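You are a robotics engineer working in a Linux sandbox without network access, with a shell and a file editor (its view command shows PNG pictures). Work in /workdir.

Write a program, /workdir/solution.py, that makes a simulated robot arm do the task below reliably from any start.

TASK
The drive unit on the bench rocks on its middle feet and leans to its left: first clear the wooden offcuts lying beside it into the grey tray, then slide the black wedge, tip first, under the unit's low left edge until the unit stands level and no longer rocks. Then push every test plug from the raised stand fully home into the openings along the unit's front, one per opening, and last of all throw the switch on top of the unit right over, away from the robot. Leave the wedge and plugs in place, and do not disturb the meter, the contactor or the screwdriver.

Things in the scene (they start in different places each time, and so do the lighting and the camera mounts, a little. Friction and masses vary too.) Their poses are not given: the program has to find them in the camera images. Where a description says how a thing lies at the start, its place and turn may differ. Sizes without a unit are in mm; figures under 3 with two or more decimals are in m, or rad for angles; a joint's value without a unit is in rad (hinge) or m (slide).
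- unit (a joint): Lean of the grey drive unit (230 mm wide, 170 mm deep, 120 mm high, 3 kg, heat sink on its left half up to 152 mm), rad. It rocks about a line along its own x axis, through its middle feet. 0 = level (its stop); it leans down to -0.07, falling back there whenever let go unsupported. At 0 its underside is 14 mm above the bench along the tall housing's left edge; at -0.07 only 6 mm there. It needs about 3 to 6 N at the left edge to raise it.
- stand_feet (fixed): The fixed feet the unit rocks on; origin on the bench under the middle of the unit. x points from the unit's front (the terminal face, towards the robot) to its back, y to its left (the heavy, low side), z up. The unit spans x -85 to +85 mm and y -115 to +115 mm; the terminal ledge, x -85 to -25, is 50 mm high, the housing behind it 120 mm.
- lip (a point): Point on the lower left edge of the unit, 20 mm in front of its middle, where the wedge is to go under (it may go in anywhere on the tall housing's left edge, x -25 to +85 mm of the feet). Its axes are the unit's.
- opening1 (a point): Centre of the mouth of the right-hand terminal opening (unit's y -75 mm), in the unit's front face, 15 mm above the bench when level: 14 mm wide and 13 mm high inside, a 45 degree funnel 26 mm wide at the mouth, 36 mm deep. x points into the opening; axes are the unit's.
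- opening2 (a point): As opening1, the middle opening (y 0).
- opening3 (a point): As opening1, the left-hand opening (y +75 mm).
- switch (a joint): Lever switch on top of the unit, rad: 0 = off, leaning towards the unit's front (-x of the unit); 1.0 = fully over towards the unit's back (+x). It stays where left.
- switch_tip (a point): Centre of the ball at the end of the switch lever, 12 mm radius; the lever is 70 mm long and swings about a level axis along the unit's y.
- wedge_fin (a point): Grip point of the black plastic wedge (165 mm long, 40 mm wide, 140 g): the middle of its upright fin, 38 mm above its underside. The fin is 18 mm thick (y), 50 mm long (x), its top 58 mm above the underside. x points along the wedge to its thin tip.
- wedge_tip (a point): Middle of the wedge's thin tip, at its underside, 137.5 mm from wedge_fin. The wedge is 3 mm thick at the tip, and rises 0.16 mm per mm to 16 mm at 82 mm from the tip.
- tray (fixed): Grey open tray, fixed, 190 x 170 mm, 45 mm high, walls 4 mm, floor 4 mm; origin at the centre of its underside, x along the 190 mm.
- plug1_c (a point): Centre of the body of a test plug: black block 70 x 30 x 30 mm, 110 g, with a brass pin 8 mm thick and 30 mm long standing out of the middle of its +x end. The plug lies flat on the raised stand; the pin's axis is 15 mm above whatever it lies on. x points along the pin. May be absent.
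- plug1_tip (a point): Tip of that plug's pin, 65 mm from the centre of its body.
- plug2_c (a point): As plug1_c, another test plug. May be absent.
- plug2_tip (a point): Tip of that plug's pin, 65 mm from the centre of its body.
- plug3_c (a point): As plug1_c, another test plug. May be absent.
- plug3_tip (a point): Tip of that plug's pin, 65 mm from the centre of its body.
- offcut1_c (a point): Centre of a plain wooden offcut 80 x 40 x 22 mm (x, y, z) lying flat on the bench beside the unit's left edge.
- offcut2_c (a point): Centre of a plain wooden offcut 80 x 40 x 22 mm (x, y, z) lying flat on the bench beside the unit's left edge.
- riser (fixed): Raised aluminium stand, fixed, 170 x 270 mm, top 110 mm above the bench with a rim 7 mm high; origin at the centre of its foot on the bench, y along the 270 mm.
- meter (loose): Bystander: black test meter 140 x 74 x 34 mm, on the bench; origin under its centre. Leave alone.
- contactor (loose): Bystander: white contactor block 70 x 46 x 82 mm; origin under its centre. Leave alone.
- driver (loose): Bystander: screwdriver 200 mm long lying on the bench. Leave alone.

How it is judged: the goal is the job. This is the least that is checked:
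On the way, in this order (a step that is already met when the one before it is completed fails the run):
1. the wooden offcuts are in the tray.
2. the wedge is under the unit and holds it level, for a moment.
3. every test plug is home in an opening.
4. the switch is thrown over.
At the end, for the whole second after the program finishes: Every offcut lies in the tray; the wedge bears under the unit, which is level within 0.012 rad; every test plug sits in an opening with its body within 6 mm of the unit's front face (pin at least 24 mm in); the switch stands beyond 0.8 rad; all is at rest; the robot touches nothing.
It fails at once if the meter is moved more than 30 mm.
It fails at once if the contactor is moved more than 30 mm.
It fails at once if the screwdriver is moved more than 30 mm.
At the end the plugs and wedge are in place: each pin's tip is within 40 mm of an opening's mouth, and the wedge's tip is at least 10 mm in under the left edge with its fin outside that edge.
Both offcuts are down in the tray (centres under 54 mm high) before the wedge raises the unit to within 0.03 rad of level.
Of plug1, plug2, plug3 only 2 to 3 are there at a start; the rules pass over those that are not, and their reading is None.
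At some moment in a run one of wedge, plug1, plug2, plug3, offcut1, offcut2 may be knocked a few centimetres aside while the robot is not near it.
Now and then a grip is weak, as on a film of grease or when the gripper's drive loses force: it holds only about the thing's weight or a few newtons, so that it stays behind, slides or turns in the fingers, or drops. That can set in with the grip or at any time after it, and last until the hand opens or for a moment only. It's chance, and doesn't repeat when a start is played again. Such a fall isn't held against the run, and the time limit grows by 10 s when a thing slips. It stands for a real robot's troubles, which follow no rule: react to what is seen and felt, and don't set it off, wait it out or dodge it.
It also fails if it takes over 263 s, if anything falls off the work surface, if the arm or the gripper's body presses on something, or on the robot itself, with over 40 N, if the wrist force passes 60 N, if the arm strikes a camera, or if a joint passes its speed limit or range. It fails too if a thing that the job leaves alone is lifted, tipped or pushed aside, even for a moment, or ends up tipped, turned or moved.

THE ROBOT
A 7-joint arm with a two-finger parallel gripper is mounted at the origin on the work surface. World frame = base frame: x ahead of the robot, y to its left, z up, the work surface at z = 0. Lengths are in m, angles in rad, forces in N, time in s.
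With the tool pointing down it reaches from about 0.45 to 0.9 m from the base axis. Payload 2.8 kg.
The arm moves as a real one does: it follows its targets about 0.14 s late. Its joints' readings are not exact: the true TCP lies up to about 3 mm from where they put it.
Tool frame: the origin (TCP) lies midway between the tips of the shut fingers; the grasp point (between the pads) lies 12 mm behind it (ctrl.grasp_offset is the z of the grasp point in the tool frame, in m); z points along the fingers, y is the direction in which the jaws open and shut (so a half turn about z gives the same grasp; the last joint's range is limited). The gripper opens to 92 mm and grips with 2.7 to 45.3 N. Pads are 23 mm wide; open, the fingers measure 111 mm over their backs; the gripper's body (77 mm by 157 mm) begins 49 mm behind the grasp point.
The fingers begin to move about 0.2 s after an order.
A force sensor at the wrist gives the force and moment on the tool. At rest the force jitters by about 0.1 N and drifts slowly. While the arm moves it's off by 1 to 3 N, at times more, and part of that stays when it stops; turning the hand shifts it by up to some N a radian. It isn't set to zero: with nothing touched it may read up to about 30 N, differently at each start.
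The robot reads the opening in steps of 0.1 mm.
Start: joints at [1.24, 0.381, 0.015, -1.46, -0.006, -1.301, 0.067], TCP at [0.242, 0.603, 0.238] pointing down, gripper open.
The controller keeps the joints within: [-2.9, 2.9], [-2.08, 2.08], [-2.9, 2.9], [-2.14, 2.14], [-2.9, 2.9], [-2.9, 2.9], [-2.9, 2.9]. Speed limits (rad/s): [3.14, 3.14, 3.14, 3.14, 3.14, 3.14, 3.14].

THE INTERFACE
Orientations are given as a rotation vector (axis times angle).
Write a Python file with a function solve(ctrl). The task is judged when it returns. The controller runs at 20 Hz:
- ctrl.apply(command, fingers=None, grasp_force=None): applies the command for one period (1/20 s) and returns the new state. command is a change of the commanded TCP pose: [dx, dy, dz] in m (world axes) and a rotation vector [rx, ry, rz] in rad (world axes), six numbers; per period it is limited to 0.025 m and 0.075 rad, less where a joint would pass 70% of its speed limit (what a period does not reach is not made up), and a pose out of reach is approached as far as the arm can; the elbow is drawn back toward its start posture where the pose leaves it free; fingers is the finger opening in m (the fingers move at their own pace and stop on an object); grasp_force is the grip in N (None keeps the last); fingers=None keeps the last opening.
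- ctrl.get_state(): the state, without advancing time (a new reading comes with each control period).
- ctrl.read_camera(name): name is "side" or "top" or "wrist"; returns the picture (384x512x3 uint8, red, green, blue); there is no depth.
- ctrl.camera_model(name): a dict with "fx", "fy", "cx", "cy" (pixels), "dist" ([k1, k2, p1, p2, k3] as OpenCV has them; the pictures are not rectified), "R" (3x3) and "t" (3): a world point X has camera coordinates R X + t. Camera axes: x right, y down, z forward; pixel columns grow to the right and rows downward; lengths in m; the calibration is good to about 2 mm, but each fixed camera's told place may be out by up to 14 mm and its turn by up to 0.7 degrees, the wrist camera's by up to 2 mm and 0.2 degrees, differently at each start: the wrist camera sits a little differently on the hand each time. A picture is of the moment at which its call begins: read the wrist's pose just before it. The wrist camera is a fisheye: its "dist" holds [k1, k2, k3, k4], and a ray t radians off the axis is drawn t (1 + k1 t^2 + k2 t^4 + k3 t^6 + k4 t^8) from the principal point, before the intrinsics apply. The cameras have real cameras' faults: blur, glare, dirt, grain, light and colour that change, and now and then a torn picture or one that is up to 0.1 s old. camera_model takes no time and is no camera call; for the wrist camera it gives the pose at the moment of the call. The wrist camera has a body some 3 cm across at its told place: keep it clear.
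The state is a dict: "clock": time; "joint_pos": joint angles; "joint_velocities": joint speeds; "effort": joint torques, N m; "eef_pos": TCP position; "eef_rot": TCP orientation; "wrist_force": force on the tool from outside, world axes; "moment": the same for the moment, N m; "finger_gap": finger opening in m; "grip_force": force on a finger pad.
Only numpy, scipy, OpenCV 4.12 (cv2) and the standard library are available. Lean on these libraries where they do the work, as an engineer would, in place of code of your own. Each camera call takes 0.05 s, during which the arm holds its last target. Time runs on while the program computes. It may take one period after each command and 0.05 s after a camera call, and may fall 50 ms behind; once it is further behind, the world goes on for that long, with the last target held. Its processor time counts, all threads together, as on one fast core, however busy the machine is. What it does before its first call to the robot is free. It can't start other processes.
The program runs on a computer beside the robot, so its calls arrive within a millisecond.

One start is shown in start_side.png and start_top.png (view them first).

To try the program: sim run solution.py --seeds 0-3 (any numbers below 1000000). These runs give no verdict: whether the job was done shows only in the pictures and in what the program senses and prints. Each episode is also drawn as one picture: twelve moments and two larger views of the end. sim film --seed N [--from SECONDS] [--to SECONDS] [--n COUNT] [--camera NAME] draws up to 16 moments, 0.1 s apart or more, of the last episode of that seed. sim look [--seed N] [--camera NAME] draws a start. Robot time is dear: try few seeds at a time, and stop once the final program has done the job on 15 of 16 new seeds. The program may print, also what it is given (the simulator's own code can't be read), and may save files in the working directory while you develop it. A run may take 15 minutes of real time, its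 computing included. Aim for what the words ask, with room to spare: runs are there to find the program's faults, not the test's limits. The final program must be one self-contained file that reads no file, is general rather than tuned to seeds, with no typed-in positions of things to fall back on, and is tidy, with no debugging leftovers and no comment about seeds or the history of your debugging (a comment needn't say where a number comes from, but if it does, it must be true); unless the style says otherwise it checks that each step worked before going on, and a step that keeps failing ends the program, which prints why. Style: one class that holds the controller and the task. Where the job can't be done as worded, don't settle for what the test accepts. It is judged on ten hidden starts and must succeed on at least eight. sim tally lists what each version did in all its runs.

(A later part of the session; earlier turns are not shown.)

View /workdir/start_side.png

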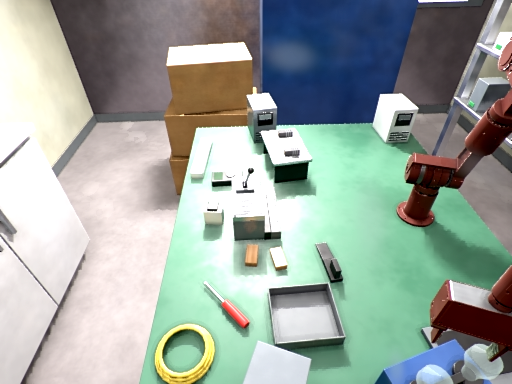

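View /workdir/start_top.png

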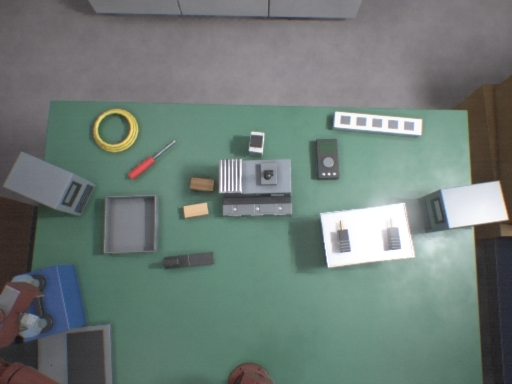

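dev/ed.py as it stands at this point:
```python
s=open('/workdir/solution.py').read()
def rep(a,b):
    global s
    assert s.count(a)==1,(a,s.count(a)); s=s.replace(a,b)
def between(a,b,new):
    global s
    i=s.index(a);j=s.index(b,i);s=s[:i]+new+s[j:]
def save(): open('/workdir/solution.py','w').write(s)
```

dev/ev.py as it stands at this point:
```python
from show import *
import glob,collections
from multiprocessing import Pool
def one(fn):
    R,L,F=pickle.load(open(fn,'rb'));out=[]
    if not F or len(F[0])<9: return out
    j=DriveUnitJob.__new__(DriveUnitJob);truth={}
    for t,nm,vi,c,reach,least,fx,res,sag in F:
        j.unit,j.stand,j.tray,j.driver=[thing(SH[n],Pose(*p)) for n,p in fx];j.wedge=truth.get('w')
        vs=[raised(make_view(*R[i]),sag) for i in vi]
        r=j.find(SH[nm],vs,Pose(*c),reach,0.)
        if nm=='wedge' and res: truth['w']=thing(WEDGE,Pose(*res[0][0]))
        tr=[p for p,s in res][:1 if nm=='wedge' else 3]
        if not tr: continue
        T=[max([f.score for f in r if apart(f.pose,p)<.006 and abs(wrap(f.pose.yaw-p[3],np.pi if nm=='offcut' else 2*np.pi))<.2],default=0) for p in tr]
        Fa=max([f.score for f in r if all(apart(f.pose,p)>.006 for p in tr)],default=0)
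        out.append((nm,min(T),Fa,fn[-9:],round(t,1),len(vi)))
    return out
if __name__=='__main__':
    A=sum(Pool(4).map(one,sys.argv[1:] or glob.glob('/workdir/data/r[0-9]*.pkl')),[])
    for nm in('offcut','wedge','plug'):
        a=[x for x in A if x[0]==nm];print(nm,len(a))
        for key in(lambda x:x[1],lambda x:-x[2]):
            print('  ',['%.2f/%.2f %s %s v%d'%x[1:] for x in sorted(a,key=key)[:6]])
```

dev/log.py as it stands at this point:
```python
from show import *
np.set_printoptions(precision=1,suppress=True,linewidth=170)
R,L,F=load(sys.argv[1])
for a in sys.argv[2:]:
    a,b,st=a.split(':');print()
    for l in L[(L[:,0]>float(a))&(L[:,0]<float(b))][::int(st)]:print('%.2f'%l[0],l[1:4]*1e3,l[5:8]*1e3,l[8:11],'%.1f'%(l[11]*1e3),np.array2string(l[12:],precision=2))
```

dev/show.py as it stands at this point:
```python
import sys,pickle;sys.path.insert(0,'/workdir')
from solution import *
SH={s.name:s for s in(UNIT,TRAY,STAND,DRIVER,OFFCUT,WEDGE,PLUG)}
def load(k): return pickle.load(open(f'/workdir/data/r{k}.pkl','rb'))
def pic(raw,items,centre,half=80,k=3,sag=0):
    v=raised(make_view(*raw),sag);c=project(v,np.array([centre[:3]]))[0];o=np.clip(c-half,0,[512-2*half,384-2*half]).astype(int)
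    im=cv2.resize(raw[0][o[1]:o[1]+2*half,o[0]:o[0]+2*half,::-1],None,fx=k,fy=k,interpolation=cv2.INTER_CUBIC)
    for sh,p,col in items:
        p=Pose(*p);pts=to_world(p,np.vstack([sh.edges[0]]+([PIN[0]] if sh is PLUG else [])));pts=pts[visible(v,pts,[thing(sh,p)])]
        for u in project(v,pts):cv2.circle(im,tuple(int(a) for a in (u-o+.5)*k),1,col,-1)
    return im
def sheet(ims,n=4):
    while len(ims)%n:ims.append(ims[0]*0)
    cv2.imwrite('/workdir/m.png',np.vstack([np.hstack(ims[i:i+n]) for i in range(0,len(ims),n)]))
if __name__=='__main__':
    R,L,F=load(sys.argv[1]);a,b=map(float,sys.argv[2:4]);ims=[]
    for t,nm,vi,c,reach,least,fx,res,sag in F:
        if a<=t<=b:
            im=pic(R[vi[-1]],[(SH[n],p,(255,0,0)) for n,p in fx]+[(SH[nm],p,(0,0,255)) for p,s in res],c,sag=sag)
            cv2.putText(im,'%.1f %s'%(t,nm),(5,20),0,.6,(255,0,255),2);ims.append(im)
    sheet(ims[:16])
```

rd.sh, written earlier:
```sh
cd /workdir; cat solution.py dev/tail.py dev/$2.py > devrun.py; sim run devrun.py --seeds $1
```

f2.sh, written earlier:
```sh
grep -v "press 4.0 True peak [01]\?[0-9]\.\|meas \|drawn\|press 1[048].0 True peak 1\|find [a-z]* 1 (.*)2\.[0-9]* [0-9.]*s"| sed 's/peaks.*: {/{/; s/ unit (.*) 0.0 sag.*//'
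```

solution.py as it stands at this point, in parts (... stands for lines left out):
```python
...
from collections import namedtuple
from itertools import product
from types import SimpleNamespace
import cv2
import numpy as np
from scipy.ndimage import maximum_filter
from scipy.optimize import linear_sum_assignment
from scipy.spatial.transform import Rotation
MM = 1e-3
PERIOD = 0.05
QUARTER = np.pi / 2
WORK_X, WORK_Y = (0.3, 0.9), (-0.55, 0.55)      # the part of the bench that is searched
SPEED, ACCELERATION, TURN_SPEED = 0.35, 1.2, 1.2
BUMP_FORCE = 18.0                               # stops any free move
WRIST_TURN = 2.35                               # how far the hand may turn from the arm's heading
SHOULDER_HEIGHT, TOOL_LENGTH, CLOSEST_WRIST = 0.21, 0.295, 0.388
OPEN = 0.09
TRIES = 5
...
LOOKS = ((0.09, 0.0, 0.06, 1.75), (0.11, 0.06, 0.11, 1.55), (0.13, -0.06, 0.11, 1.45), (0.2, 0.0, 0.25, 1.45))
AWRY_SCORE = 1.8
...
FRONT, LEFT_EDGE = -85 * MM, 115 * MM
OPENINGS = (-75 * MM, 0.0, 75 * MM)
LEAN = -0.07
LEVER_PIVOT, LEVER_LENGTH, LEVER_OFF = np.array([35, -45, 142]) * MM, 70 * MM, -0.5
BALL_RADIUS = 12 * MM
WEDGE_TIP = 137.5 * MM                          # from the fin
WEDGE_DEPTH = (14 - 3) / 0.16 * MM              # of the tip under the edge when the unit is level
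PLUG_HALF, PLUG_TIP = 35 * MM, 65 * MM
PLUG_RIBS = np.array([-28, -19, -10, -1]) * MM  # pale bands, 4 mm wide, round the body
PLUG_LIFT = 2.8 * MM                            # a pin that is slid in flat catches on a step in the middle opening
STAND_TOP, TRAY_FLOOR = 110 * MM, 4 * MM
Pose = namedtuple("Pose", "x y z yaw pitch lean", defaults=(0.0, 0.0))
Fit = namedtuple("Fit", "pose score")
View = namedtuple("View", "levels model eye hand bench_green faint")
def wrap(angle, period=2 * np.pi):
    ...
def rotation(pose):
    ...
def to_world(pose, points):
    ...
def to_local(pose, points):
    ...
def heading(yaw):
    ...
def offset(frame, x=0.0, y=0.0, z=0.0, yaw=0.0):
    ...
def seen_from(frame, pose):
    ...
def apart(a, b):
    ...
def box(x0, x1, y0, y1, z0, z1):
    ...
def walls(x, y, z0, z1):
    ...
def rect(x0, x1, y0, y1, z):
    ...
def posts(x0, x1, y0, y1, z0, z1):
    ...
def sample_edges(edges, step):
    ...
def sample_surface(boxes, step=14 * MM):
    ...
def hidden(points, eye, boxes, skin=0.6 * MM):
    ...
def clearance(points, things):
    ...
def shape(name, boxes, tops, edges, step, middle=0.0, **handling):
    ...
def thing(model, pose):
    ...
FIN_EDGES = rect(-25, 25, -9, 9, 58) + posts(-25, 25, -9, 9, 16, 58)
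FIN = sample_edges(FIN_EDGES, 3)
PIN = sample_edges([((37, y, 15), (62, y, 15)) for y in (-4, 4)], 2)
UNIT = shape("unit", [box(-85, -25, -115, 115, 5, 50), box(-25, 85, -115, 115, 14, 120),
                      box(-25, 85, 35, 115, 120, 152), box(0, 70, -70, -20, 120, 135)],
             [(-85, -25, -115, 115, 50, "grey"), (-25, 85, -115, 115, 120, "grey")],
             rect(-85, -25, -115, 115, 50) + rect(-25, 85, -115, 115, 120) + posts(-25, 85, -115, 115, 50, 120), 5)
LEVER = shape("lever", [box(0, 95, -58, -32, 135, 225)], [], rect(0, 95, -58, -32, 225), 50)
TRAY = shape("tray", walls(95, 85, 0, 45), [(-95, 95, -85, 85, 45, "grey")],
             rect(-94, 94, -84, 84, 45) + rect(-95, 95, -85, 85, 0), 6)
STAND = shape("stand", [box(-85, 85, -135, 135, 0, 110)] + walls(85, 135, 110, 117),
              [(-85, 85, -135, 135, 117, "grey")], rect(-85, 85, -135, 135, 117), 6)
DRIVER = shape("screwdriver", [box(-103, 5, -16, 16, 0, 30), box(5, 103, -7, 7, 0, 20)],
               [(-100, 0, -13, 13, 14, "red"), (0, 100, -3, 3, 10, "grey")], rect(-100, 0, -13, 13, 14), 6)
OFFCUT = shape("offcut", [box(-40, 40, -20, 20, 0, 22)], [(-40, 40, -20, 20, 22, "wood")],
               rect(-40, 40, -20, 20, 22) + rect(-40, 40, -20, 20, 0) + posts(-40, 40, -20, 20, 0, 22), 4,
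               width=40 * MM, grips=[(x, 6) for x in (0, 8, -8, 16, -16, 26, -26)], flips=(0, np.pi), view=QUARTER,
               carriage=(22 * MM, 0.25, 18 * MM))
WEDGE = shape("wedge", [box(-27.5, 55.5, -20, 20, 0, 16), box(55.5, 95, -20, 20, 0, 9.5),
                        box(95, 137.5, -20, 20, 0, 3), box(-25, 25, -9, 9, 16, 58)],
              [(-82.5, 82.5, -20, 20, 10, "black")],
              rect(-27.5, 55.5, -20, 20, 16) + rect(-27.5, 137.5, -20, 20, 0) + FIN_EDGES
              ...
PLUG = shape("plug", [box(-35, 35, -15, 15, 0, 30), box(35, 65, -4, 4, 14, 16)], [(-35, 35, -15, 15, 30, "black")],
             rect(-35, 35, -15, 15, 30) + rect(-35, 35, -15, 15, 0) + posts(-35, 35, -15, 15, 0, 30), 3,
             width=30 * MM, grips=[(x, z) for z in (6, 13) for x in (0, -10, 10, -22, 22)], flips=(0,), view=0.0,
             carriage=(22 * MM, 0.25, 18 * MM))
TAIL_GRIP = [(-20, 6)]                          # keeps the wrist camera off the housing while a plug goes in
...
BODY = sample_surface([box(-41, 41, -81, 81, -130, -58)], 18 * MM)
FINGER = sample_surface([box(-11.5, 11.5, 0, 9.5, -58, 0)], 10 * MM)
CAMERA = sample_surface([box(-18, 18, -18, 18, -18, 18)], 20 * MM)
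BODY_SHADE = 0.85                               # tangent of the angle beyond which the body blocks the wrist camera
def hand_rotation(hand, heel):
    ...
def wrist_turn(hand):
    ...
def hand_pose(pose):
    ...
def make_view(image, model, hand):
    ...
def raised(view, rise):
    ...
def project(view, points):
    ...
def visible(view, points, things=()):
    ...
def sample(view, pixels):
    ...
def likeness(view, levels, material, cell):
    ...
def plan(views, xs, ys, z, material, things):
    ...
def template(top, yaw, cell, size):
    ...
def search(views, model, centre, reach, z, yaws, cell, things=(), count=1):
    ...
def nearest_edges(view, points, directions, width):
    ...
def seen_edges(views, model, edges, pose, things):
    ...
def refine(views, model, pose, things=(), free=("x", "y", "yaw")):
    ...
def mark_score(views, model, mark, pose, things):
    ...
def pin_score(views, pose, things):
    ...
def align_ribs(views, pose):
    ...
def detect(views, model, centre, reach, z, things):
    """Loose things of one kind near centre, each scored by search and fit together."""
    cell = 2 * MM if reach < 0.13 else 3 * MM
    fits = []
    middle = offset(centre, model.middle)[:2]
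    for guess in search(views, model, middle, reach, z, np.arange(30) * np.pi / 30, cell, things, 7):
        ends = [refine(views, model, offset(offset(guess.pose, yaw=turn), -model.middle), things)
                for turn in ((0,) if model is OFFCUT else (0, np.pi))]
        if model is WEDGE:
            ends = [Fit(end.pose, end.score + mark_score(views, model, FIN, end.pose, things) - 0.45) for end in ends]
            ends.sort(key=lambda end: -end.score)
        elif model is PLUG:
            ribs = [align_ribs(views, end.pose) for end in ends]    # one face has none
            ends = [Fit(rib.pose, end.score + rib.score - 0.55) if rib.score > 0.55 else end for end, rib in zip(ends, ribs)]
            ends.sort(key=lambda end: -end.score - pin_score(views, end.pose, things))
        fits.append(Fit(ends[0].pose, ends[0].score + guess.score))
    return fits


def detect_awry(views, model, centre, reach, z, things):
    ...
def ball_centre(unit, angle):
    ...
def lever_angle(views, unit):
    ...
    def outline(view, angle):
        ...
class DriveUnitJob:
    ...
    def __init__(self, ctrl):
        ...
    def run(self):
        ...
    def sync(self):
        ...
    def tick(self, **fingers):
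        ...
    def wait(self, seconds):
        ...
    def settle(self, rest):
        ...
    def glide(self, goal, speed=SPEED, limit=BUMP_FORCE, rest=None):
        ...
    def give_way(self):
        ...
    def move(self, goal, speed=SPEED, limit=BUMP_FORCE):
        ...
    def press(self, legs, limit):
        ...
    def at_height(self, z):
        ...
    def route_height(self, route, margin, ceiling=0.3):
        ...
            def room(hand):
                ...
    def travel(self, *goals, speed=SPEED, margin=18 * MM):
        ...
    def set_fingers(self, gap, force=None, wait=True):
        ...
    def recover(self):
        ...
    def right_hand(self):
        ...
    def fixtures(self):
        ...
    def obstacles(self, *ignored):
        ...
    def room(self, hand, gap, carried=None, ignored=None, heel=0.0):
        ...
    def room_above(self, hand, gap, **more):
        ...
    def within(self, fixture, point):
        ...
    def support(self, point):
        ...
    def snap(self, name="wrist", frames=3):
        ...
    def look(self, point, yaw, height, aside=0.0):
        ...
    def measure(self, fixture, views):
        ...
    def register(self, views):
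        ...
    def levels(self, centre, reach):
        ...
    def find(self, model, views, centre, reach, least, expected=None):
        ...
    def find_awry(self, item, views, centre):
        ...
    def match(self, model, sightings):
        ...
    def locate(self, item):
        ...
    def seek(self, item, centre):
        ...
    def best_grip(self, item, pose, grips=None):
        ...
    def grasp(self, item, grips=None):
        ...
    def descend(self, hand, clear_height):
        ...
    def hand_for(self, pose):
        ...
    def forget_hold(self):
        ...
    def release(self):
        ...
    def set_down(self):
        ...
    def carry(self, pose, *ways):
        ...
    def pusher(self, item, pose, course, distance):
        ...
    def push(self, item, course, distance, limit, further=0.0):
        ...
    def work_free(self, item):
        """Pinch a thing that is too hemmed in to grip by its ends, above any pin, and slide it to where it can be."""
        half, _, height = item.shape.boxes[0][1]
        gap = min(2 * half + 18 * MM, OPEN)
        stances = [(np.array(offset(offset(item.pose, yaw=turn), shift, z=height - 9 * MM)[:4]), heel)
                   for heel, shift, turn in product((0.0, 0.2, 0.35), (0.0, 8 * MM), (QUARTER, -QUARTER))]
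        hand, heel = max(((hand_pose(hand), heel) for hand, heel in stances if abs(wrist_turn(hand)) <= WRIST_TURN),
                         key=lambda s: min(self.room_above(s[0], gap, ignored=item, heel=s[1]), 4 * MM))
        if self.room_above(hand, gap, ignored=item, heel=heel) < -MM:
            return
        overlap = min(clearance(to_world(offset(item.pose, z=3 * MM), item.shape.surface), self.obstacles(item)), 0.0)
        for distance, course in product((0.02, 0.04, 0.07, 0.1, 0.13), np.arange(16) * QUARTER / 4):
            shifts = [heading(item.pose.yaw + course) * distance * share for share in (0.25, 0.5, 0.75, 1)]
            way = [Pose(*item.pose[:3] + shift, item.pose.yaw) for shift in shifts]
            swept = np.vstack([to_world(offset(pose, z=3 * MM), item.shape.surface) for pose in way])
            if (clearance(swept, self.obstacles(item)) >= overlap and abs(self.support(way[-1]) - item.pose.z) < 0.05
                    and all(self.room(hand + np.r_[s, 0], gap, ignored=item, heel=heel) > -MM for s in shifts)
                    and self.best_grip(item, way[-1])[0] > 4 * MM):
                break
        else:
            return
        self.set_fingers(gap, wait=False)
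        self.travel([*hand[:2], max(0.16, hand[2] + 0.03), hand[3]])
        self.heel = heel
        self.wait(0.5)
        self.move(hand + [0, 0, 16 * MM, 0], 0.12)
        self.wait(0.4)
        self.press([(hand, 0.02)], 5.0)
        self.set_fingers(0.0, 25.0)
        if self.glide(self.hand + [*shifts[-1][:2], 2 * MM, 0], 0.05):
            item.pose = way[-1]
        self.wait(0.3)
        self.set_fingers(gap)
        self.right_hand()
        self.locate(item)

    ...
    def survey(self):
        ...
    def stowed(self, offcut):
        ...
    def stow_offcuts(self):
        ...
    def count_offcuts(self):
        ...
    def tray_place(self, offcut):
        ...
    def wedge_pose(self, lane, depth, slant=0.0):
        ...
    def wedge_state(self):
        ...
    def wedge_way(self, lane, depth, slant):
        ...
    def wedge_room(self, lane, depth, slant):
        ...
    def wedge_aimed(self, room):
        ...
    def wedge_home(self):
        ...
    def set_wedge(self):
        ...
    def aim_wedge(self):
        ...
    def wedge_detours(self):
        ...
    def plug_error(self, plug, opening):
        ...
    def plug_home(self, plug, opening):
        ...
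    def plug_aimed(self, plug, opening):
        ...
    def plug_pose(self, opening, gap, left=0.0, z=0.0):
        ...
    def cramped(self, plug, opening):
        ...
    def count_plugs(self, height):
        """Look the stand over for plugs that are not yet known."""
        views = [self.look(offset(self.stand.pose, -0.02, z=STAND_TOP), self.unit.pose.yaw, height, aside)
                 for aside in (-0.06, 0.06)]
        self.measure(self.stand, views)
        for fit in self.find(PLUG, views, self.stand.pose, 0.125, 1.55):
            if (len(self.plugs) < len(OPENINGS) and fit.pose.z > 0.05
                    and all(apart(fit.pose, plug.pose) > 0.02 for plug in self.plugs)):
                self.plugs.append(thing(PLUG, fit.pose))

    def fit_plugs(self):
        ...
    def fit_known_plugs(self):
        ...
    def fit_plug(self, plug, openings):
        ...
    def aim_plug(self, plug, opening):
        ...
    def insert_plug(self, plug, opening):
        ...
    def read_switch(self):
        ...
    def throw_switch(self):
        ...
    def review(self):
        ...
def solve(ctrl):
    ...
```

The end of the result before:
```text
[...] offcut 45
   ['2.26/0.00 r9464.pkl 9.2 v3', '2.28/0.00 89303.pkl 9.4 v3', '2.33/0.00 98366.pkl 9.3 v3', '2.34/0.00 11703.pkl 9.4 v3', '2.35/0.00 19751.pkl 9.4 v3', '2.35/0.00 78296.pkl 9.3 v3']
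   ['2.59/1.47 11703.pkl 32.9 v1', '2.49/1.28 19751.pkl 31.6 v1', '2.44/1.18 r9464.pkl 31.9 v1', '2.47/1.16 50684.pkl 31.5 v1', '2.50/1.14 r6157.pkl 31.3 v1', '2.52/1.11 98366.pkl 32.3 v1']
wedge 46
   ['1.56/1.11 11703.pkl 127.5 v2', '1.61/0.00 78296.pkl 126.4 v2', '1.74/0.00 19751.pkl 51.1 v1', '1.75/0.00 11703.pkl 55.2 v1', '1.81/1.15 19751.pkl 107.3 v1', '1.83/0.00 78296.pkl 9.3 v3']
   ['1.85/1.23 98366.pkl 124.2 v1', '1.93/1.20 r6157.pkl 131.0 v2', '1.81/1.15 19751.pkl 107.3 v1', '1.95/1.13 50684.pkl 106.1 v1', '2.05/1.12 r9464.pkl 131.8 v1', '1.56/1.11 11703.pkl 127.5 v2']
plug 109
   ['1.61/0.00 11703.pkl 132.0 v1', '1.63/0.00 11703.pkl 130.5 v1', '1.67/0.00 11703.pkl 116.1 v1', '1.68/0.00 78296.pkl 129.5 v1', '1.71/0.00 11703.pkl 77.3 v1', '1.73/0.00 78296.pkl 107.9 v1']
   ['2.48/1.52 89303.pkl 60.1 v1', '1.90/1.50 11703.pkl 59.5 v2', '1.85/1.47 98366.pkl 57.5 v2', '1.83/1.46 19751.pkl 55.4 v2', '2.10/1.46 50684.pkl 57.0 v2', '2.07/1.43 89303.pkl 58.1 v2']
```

```bash
cd /workdir/dev; python3 - <<'E'
from ed import *
rep('''            ends.sort(key=lambda end: -end.score - pin_score(views, end.pose, things))
''','''            ends = [Fit(end.pose, end.score + 0.8 * (pin_score(views, end.pose, things) - 0.45)) for end in ends]
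''')
rep('''            ends.sort(key=lambda end: -end.score)
''','')
rep("        fits.append(Fit(ends[0].pose, ends[0].score + guess.score))","        pose, score = max(ends, key=lambda end: end.score)\n        fits.append(Fit(pose, score + guess.score))")
rep("(0.0, 0.2, 0.35), (0.0, 8 * MM)","(0.0, 0.2, 0.35, 0.5), (0.0, 8 * MM)")
save()
E
OMP_NUM_THREADS=1 python3 ev.py $(ls -t ../data/r[0-9]*.pkl | tail -n +5 | head -9) | tail -3
cd ..; for s in 17 18 19 20; do sim look --seed $s --camera top; done | cut -d' ' -f2 > /tmp/l; python3 -c "
import cv2,numpy as np
cv2.imwrite('m.png',np.hstack([cv2.imread(l.strip()) for l in open('/tmp/l')]))"
```

View /workdir/m.png

```text
plug 109
   ['1.65/0.00 11703.pkl 132.0 v1', '1.67/0.00 11703.pkl 130.5 v1', '1.71/0.00 11703.pkl 116.1 v1', '1.72/0.00 78296.pkl 129.5 v1', '1.75/0.00 11703.pkl 77.3 v1', '1.80/0.97 19751.pkl 111.9 v1']
   ['2.27/1.54 11703.pkl 59.5 v2', '2.20/1.51 98366.pkl 57.5 v2', '2.20/1.50 19751.pkl 55.4 v2', '2.47/1.50 50684.pkl 57.0 v2', '2.40/1.47 89303.pkl 58.1 v2', '2.31/1.47 99090.pkl 57.4 v2']
```

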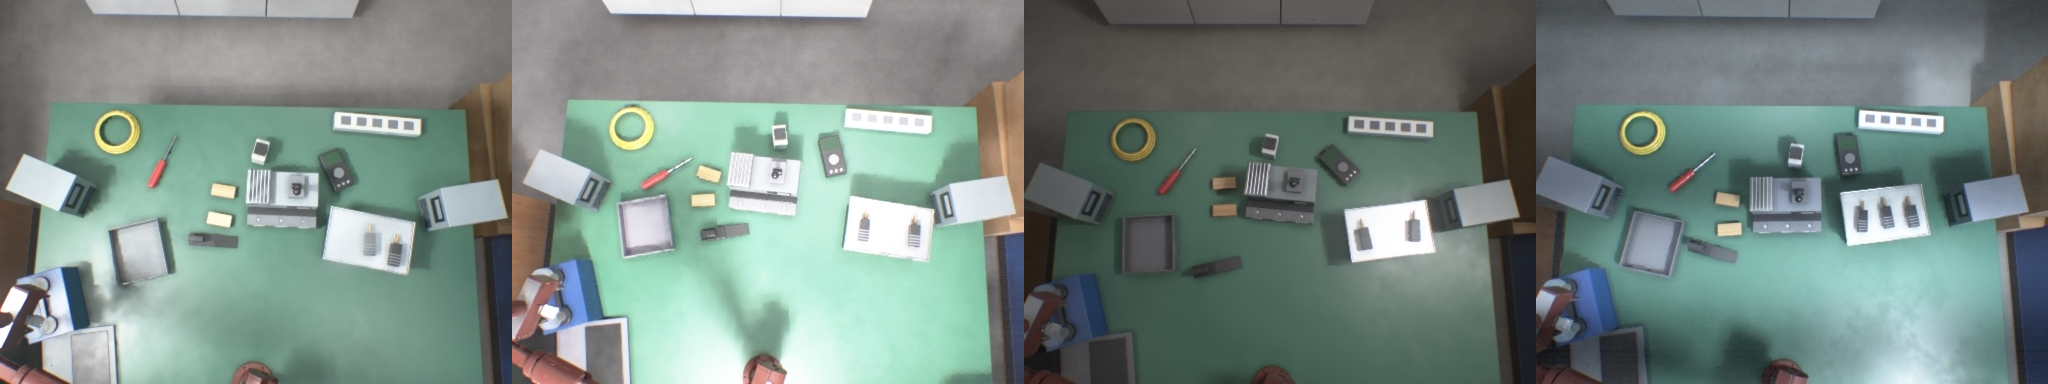

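```bash
cd /workdir; sed -i 's/views, self.stand.pose, 0.125, 1.55)/views, self.stand.pose, 0.125, 1.65)/' solution.py
cat > dev/cr.py <<'E'

OPENINGS=(-75*MM,0.)
class Dev(Dev):
    once=False
    def review(s):
        if not s.once:
            s.once=True
            for it,g,d in ((s.wedge,WEDGE.grips,(-.03,.01)),(max(s.plugs,key=lambda p:p.pose.y),TAIL_GRIP,(-.022,0))):
                p=it.pose; s.locate(it); s.grasp(it,g); s.move(s.hand_for(offset(it.pose,*d,z=.001)),.03); s.wait(.5); s.release(); it.pose=p
            s.say('SABOTAGED')
        super().review()
E
sh rd.sh 17 cr | sh f2.sh; sh rd.sh 11 drop | sh f2.sh | tail -32
```

```text
seed 17: ran (163.44 s, 8.54 s of it while the program computed)
  {'wrist_N': 18.51, 'joint_speed': 0.5}
  printed:
      9.4 find wedge 3 (462.1 200.0 0 4.674)1.68 0.6s
      9.4 find offcut 3 (630.9 116.3 0 1.474)2.28 (531.3 126.7 0 1.420)2.20 0.3s
     35.9  wedge [-0.1468 -0.0357 -0.0305]
     44.4 find wedge 1 (612.2 178.0 0 4.688)1.97 0.2s
     44.4  wedge [ 0.01   -0.0161  0.0013]
     53.6 find wedge 1 (611.4 97.0 0 4.692)1.58 0.2s
     53.6  wedge [0.0113 0.0649 0.0046]
     57.8 find plug 2 (453.0 -354.5 110 -0.042)2.08 (422.2 -432.4 110 6.105)2.00 0.8s
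    63 s, fit_plugs: the plug slipped out of the fingers
     73.9  plug err [ 0.0393 -0.0369  0.0025]
     73.9 PUSH plug [-1.602  0.037  8.   ]
     83.7  plug err [0.0378 0.0013 0.0074]
     83.7 PUSH plug [-3.3e-02  3.8e-02  1.4e+01  8.0e-03]
    91 s, fit_plugs: the hand met something in its way
    104.5  plug err [ 0.0371 -0.0003 -0.0101]
    111.5 find plug 1 (475.1 -84.1 0 -0.024)1.73 0.2s
    111.5  plug err [ 0.002  -0.0001  0.0085]
    119.2 switch 1.0000000000000002
    121.9 find wedge 1 (611.5 96.1 0 4.682)1.67 0.2s
    121.9  wedge [0.0087 0.0687 0.0013]
    130.9 find plug 1 (475.4 -83.7 0 -0.033)1.79 0.2s
    130.9  plug err [ 0.0013  0.0015 -0.021 ]
    135.7 SABOTAGED
    141.2 find wedge 1 (620.7 128.1 0 4.679)1.80 0.2s
    141.2  wedge [ 0.0194  0.0361 -0.0212]
    149.7 find wedge 1 (618.9 95.3 0 4.704)1.69 0.2s
    149.7  wedge [0.0203 0.069  0.0036]
    152.6 find plug 1 (473.7 -156.9 0 -0.034)1.81 0.3s
    152.6  plug err [ 0.0009  0.0007 -0.001 ]
    154.3 find plug 1 (453.4 -82.5 0 -0.037)1.96 0.2s
    154.3  plug err [ 0.0237 -0.0002 -0.0058]
    155.3  plug err [ 0.0235 -0.0008 -0.0065]
    161.8 find plug 1 (475.6 -83.9 0 -0.031)1.70 0.2s
    161.8  plug err [ 0.0014 -0.0003  0.0021]
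    Job done after 162 s.
    key 54626
1 run
     54.5  wedge [ 0.0119 -0.0181  0.0065]
     63.8 find wedge 1 (610.1 118.2 0 4.611)1.54 0.2s
     63.8  wedge [0.0143 0.0648 0.0098]
     68.0 find plug 2 (433.2 -349.6 110 0.001)2.44 (427.0 -266.7 110 6.098)2.39 (438.5 -429.6 110 6.132)2.26 0.7s
     74.6 DROP plug (412.5 -109.5 153 -0.111)
    75 s, fit_plugs: the plug slipped out of the fingers
     76.8 find plug 1  0.2s
     78.2 find plug 2  0.3s
     80.3 find plug 3  0.5s
     82.1 find plug 4 (442.2 79.7 0 5.824)2.49 1.5s
     85.3  plug err [ 0.0284  0.0324 -0.3256]
     93.3  plug err [ 0.0375 -0.0002  0.0265]
    100.4  plug err [ 0.0002 -0.0005  0.0283]
    107.9 DROP plug (398.8 -227.3 153 -0.112)
    108 s, fit_plugs: the plug slipped out of the fingers
    110.1  plug err [ 0.0508 -0.0438 -0.5468]
    118.3 press 4.0 True peak 20.6
    120.1  plug err [ 0.0369 -0.0004  0.0028]
    127.0  plug err [-0.0003  0.001   0.0206]
    135.2 DROP plug (401.4 -206.1 153 -0.111)
    136 s, fit_plugs: the plug slipped out of the fingers
    137.3 find plug 1  0.2s
    138.7 find plug 2 (457.0 -50.6 0 6.180)1.97 (408.1 -207.1 0 0.030)1.69 0.7s
    141.2 find plug 1 (407.3 -205.9 0 -0.013)1.67 0.3s
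    141.2  plug err [ 0.0324 -0.0788  0.0964]
    141.2 DRAG plug
    155.2  plug err [0.0435 0.0247 0.1279]
    162.3  plug err [ 0.0364 -0.0018  0.0036]
    169.6  plug err [-0.0001 -0.0014  0.0226]
    Job done after 170 s.
    key 67339
1 run
```

```bash
cd /workdir; python3 dev/log.py 54626 87:92.5:3
```

```text

87.04 [ 386.8 -154.6   34.5] [ 387.5 -154.9   38. ] [ 5.2  1.1 -1.6] 0.4 [ 0.24  0.32 -0.57 -2.13  0.25 -0.76 -2.03]
87.19 [ 386.8 -154.6   29.3] [ 387.5 -154.8   33.9] [ 5.6  0.8 -1.7] 0.4 [ 0.24  0.33 -0.58 -2.13  0.27 -0.75 -2.04]
87.34 [ 386.8 -154.6   24. ] [ 387.3 -154.8   28.6] [ 5.4  0.9 -1.7] 0.4 [ 0.25  0.35 -0.59 -2.13  0.29 -0.74 -2.06]
87.49 [ 386.8 -154.6   18.8] [ 387.3 -154.8   23.3] [ 5.6  1.  -1.4] 0.4 [ 0.25  0.37 -0.6  -2.13  0.31 -0.73 -2.08]
87.64 [ 386.8 -154.6   13.5] [ 387.3 -154.8   18. ] [ 5.3  0.6 -1.6] 0.4 [ 0.26  0.38 -0.6  -2.13  0.33 -0.72 -2.1 ]
87.79 [ 386.8 -154.6    8.2] [ 387.3 -154.9   12.8] [ 5.5  1.2 -1.7] 0.4 [ 0.26  0.4  -0.61 -2.13  0.35 -0.71 -2.12]
87.94 [ 386.8 -154.6    8. ] [ 387.1 -154.8    8.8] [ 5.4  0.6 -2.1] 0.4 [ 0.27  0.41 -0.62 -2.13  0.37 -0.7  -2.13]
88.09 [ 388.3 -154.6    8. ] [ 387.2 -154.9    8.2] [ 5.2  0.7 -1.8] 0.4 [ 0.27  0.41 -0.62 -2.13  0.37 -0.7  -2.13]
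88.24 [ 392.8 -154.8    8. ] [ 387.7 -155.     7.5] [ 5.1  1.3 -1.9] 0.4 [ 0.27  0.42 -0.62 -2.13  0.37 -0.7  -2.13]
88.39 [ 397.3 -154.9    8. ] [ 392.7 -155.3    7.9] [ 5.4  0.4 -1.7] 0.4 [ 0.26  0.42 -0.61 -2.12  0.37 -0.71 -2.13]
88.54 [ 401.8 -155.1    8. ] [ 397.8 -155.2    8. ] [ 4.5  1.1 -2.1] 0.4 [ 0.26  0.43 -0.61 -2.11  0.37 -0.71 -2.13]
88.69 [ 406.3 -155.2    8. ] [ 402.6 -155.4    8. ] [ 5.   0.9 -2. ] 0.4 [ 0.26  0.43 -0.61 -2.1   0.38 -0.71 -2.13]
88.84 [ 410.8 -155.4    8. ] [ 407.3 -155.6    8.1] [ 4.8  0.7 -2.3] 0.4 [ 0.26  0.44 -0.6  -2.09  0.38 -0.72 -2.13]
88.99 [ 415.3 -155.5    8. ] [ 411.9 -155.8    8.1] [ 4.8  1.  -1.9] 0.4 [ 0.25  0.45 -0.6  -2.08  0.38 -0.72 -2.13]
89.14 [ 419.8 -155.7    8. ] [ 416.4 -155.9    8.1] [ 4.9  1.2 -2. ] 0.4 [ 0.25  0.45 -0.6  -2.07  0.38 -0.72 -2.12]
89.29 [ 424.3 -155.8    8. ] [ 420.9 -156.1    8.1] [ 4.9  0.8 -2.2] 0.4 [ 0.25  0.46 -0.59 -2.06  0.38 -0.73 -2.12]
89.44 [ 427.2 -155.9    8. ] [ 425.3 -156.2    8.1] [ 4.9  1.2 -1.7] 0.4 [ 0.25  0.47 -0.59 -2.05  0.38 -0.73 -2.12]
89.59 [ 429. -156.    8.] [ 427.8 -156.3    8.1] [ 4.9  0.6 -1.8] 0.4 [ 0.24  0.47 -0.59 -2.05  0.38 -0.73 -2.12]
89.74 [ 430.8 -156.     8. ] [ 429.  -156.3    8. ] [ 2.9  1.2 -0.1] 0.4 [ 0.24  0.47 -0.59 -2.04  0.38 -0.74 -2.12]
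89.89 [ 432.6 -156.1    8. ] [ 429.  -156.7    7.7] [-0.5  2.3  1.8] 0.4 [ 0.24  0.47 -0.59 -2.04  0.38 -0.74 -2.12]
90.04 [ 434.4 -156.1    8. ] [ 429.  -156.8    7.4] [-3.2  2.7  3.5] 0.4 [ 0.24  0.48 -0.58 -2.04  0.38 -0.74 -2.12]
90.19 [ 436.2 -156.2    8. ] [ 428.9 -156.9    7.1] [-5.9  3.1  5.8] 0.4 [ 0.24  0.48 -0.58 -2.04  0.38 -0.75 -2.12]
90.34 [ 428.4 -157.     6.9] [ 428.9 -157.     6.8] [-5.   2.7  5.4] 0.4 [ 0.24  0.48 -0.58 -2.03  0.38 -0.75 -2.12]
90.49 [ 425.9 -156.9    6.9] [ 428.9 -157.3    6.2] [0.3 2.  1.6] 0.4 [ 0.24  0.48 -0.58 -2.04  0.38 -0.74 -2.12]
90.64 [ 423.4 -156.9   15.9] [ 428.3 -157.1    7.2] [ 5.3  0.9 -2.7] 0.4 [ 0.24  0.47 -0.59 -2.05  0.39 -0.73 -2.12]
90.79 [ 423.4 -156.9   49.1] [ 423.9 -156.4   21.3] [  4.7  -7.5 -52.9] 0.4 [ 0.26  0.44 -0.61 -2.05  0.37 -0.76 -2.11]
90.94 [ 423.9 -156.4   20.8] [ 427.3 -156.7   31.3] [ 5.3  0.5 -1.2] 0.4 [ 0.28  0.43 -0.62 -2.04  0.35 -0.77 -2.1 ]
91.09 [ 423.9 -156.4   28.8] [ 425.  -156.3   24.1] [ 5.4  2.3 -2.1] 0.4 [ 0.27  0.44 -0.61 -2.04  0.36 -0.76 -2.11]
91.24 [ 423.9 -156.4   43.8] [ 422.6 -155.7   30.1] [ 5.4  1.  -2.1] 0.4 [ 0.28  0.43 -0.62 -2.04  0.35 -0.78 -2.09]
91.39 [ 423.9 -156.4   58.8] [ 423.3 -156.1   45.1] [ 5.9  0.8 -2.1] 0.4 [ 0.3   0.41 -0.64 -2.03  0.33 -0.81 -2.08]
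91.54 [ 423.9 -156.4   73.8] [ 424.  -156.5   60.8] [ 5.4  0.7 -2.2] 0.4 [ 0.32  0.38 -0.66 -2.02  0.31 -0.84 -2.06]
91.69 [ 423.9 -156.4   80. ] [ 424.5 -156.7   75.2] [ 5.2  1.  -1.3] 0.4 [ 0.33  0.36 -0.68 -2.01  0.29 -0.87 -2.04]
91.84 [ 423.9 -156.4   89. ] [ 424.2 -156.6   80.3] [ 5.7  0.9 -2.4] 0.4 [ 0.34  0.35 -0.68 -2.    0.28 -0.88 -2.03]
91.99 [ 423.9 -156.4  125. ] [ 423.2 -158.1   95.4] [ 4.3 -0.1 -2.9] 16.4 [ 0.36  0.33 -0.7  -1.99  0.26 -0.91 -2.01]
92.14 [ 423.9 -156.4  172.2] [ 424.  -157.8  134.1] [ 6.3  0.3 -1.6] 53.6 [ 0.4   0.27 -0.73 -1.96  0.21 -1.   -1.97]
92.29 [ 423.9 -156.4  198. ] [ 425.3 -156.3  175.4] [ 5.4  1.3 -2.1] 86.2 [ 0.43  0.2  -0.74 -1.91  0.16 -1.08 -1.92]
92.44 [ 422.8 -161.8  200. ] [ 424.3 -158.3  196.7] [ 5.1  0.7 -0.9] 89.9 [ 0.43  0.17 -0.74 -1.89  0.13 -1.13 -1.89]
```

```bash
cd /workdir/dev; python3 - <<'E'
from show import *
import glob
n=0
for fn in glob.glob('../data/r[0-9]*.pkl'):
    R,L,F=pickle.load(open(fn,'rb'));f=L[:,8:11];n+=len(L)
    d=np.minimum(np.linalg.norm(f[1:-1]-f[:-2],axis=1),np.linalg.norm(f[1:-1]-f[2:],axis=1))
    for i in np.where(d>6)[0]+1: print(fn[-9:],L[i,0].round(1),(L[i,5:8]*1e3).round(),(f[i]-f[i-1]).round(),((L[i+1,5:8]-L[i-1,5:8])*10).round(2),round(L[i,11]*1e3))
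print(n)
E
python3 log.py 54626 90.5:91:1
```

```text
99090.pkl 50.6 [560. 168.  26.] [  2. -11.  -3.] [-0.  0.  0.] 18
99090.pkl 87.1 [406. -19.   6.] [-1.  1. 11.] [ 0.  0. -0.] 30
99090.pkl 87.2 [406. -19.   6.] [-2.  2.  8.] [ 0. -0. -0.] 30
99090.pkl 87.2 [406. -19.   6.] [ 2. -1. -8.] [ 0. -0.  0.] 30
99090.pkl 109.4 [400.  56.   7.] [-0.  1.  8.] [-0.    0.   -0.01] 30
99090.pkl 109.5 [400.  56.   7.] [-2.  1.  7.] [-0. -0. -0.] 30
98366.pkl 51.0 [664. 136.  26.] [ -0. -11.  -2.] [ 0.  0. -0.] 18
19751.pkl 48.8 [569. 107.  26.] [  1. -10.  -3.] [-0.  0.  0.] 18
19751.pkl 64.6 [404. -77.   6.] [-1.  1.  9.] [-0.  0. -0.] 30
19751.pkl 64.7 [404. -77.   6.] [-2.  2.  9.] [ 0. -0. -0.] 30
19751.pkl 64.7 [404. -77.   6.] [ 2. -1. -8.] [ 0. -0.  0.] 30
54626.pkl 51.3 [612.  91.  26.] [  1. -11.  -2.] [0. 0. 0.] 18
54626.pkl 90.8 [ 424. -156.   21.] [ -1.  -9. -50.] [-0.03  0.03  0.16] 0
54626.pkl 147.4 [620.  91.  26.] [  1. -12.  -4.] [-0.  0.  0.] 18
r9464.pkl 55.4 [612. 215.  26.] [  0. -11.  -1.] [-0.  0. -0.] 18
r6157.pkl 53.6 [661. 192.  26.] [ 2. -8. -2.] [-0.  0. -0.] 18
78296.pkl 49.8 [604. 147.  26.] [  0. -11.  -2.] [ 0.  0. -0.] 18
67339.pkl 61.5 [609. 111.  26.] [ -1. -11.  -1.] [ 0.  0. -0.] 18
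50684.pkl 50.3 [635. 200.  26.] [ -0. -11.  -1.] [-0.  0. -0.] 18
21832.pkl 61.0 [593. 128.  26.] [ -4. -15.   8.] [ 0.   -0.1   0.01] 23
21832.pkl 80.4 [408. -25.   6.] [-1.  1. 15.] [ 0.    0.   -0.01] 30
21832.pkl 87.5 [394. -23.   7.] [ 5. -2. -4.] [-0.  0. -0.] 10
21832.pkl 94.0 [394. -21.   6.] [ 7. -2. -5.] [-0.  0. -0.] 10
21832.pkl 101.5 [394. -23.   7.] [ 5. -2. -6.] [-0. -0.  0.] 10
21832.pkl 115.8 [416.  51.   5.] [ 3. -1. -9.] [ 0. -0.  0.] 30
14130.pkl 81.8 [ 472. -121.   28.] [-2.  1. 12.] [ 0.06 -0.01  0.02] 26
17337.pkl 48.5 [640. 282.  36.] [-4. -2.  5.] [ 0.04  0.04 -0.  ] 18
17337.pkl 61.8 [647. 209.  26.] [  1. -11.  -2.] [-0.  0.  0.] 18
78292.pkl 60.0 [590. 184.  26.] [  2. -11.  -3.] [-0.  0. -0.] 18
11703.pkl 52.9 [645. 213.  26.] [-2. -7.  0.] [ 0.  0. -0.] 18
89303.pkl 51.6 [644. 128.  26.] [  0. -11.  -2.] [ 0.  0. -0.] 18
40042

90.54 [ 423.4 -156.9    6.9] [ 428.9 -157.3    6.2] [1.7 1.3 0.4] 0.4 [ 0.24  0.48 -0.58 -2.04  0.38 -0.74 -2.12]
90.59 [ 423.4 -156.9    9.9] [ 428.8 -157.2    6.3] [ 5.4  0.7 -2.6] 0.4 [ 0.24  0.47 -0.58 -2.04  0.39 -0.73 -2.12]
90.64 [ 423.4 -156.9   15.9] [ 428.3 -157.1    7.2] [ 5.3  0.9 -2.7] 0.4 [ 0.24  0.47 -0.59 -2.05  0.39 -0.73 -2.12]
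90.69 [ 423.4 -156.9   24.9] [ 427.  -157.     9.8] [ 5.1  1.1 -3.4] 0.4 [ 0.25  0.47 -0.59 -2.05  0.38 -0.74 -2.12]
90.74 [ 423.4 -156.9   36.9] [ 425.5 -157.    14.5] [ 5.7  1.  -2.6] 0.4 [ 0.25  0.46 -0.6  -2.05  0.38 -0.75 -2.12]
90.79 [ 423.4 -156.9   49.1] [ 423.9 -156.4   21.3] [  4.7  -7.5 -52.9] 0.4 [ 0.26  0.44 -0.61 -2.05  0.37 -0.76 -2.11]
90.84 [ 423.9 -156.4   20.8] [ 422.8 -154.4   30. ] [ 3.   1.1 -0.7] 0.4 [ 0.28  0.43 -0.62 -2.04  0.35 -0.78 -2.09]
90.89 [ 423.9 -156.4   20.8] [ 426.6 -155.6   34.1] [5.5 1.4 0.7] 0.4 [ 0.28  0.42 -0.62 -2.04  0.35 -0.78 -2.09]
90.94 [ 423.9 -156.4   20.8] [ 427.3 -156.7   31.3] [ 5.3  0.5 -1.2] 0.4 [ 0.28  0.43 -0.62 -2.04  0.35 -0.77 -2.1 ]
90.99 [ 423.9 -156.4   20.8] [ 427.  -156.7   27.6] [ 6.   0.6 -2.2] 0.4 [ 0.27  0.43 -0.62 -2.04  0.36 -0.77 -2.1 ]
```

```bash
cd /workdir/dev; python3 - <<'E'
from show import *
R,L,F=load(54626);t,nm,vi,c,reach,least,fx,res,sag=min(F,key=lambda f:abs(f[0]-83.7))
j=DriveUnitJob.__new__(DriveUnitJob);j.offcuts=[];j.plugs=[];j.wedge=None;j.camera=CAMERA+[.083,-.018,-.143]
j.unit,j.stand,j.tray,j.driver=[thing(SH[n],Pose(*p)) for n,p in fx];print(fx)
for x in(.387,.424,.429):
  h=np.array([x,-.1565,.021,j.unit.pose.yaw+QUARTER]);print(x,j.room(h,0),seen_from(j.stand.pose,h))
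l=L[np.argmin(abs(L[:,0]-90.79))];print(l[:5])
sheet([pic(R[vi[-1]],[(SH[n],p,(0,0,255)) for n,p in fx],offset(c,0,-.04),130,4,sag)],1)
E
cd ..; sed -n '/def throw_switch/,$p' solution.py | head -5
```

View /workdir/m.png

```text
[('unit', (np.float64(0.5969555473924253), np.float64(-0.0869731700844222), 0.0, np.float64(-0.032910436852234604), 0.0, 0.0)), ('stand', (np.float64(0.46544075416135644), np.float64(-0.356184645460454), 0.0, np.float64(-0.17220176660549708), 0.0, -0.0)), ('tray', (np.float64(0.4175326524126291), np.float64(0.39156170149107417), 0.0, np.float64(0.246656972224469), 0.0, -0.0)), ('screwdriver', (np.float64(0.7318702871274078), np.float64(0.33270504048582444), 0.0, np.float64(-0.4115926535897936), 0.0, 0.0))]
0.387 0.011018503038966215 Pose(x=np.float64(-0.11149696220694018), y=np.float64(0.18329030788531542), z=np.float64(0.021), yaw=np.float64(1.7100876565481595), pitch=0.0, lean=0.0)
0.424 0.01178481554676596 Pose(x=np.float64(-0.07504419671287806), y=np.float64(0.18963033058518897), z=np.float64(0.021), yaw=np.float64(1.7100876565481595), pitch=0.0, lean=0.0)
0.429 0.012634960510187199 Pose(x=np.float64(-0.07011814732178857), y=np.float64(0.19048709040949618), z=np.float64(0.021), yaw=np.float64(1.7100876565481595), pitch=0.0, lean=0.0)
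[ 9.07917000e+01  4.23420795e-01 -1.56854128e-01  4.91048494e-02
  1.53788589e+00]
    def throw_switch(self):
        unit = self.unit.pose
        start, end = (np.array([*ball_centre(unit, angle) + heading(unit.yaw) * (lead - BALL_RADIUS - 11.5 * MM), unit.yaw])
                      for angle, lead in ((0.0, -10 * MM), (1.0, 10 * MM)))
        start[2] = end[2] = end[2] - 5 * MM
```

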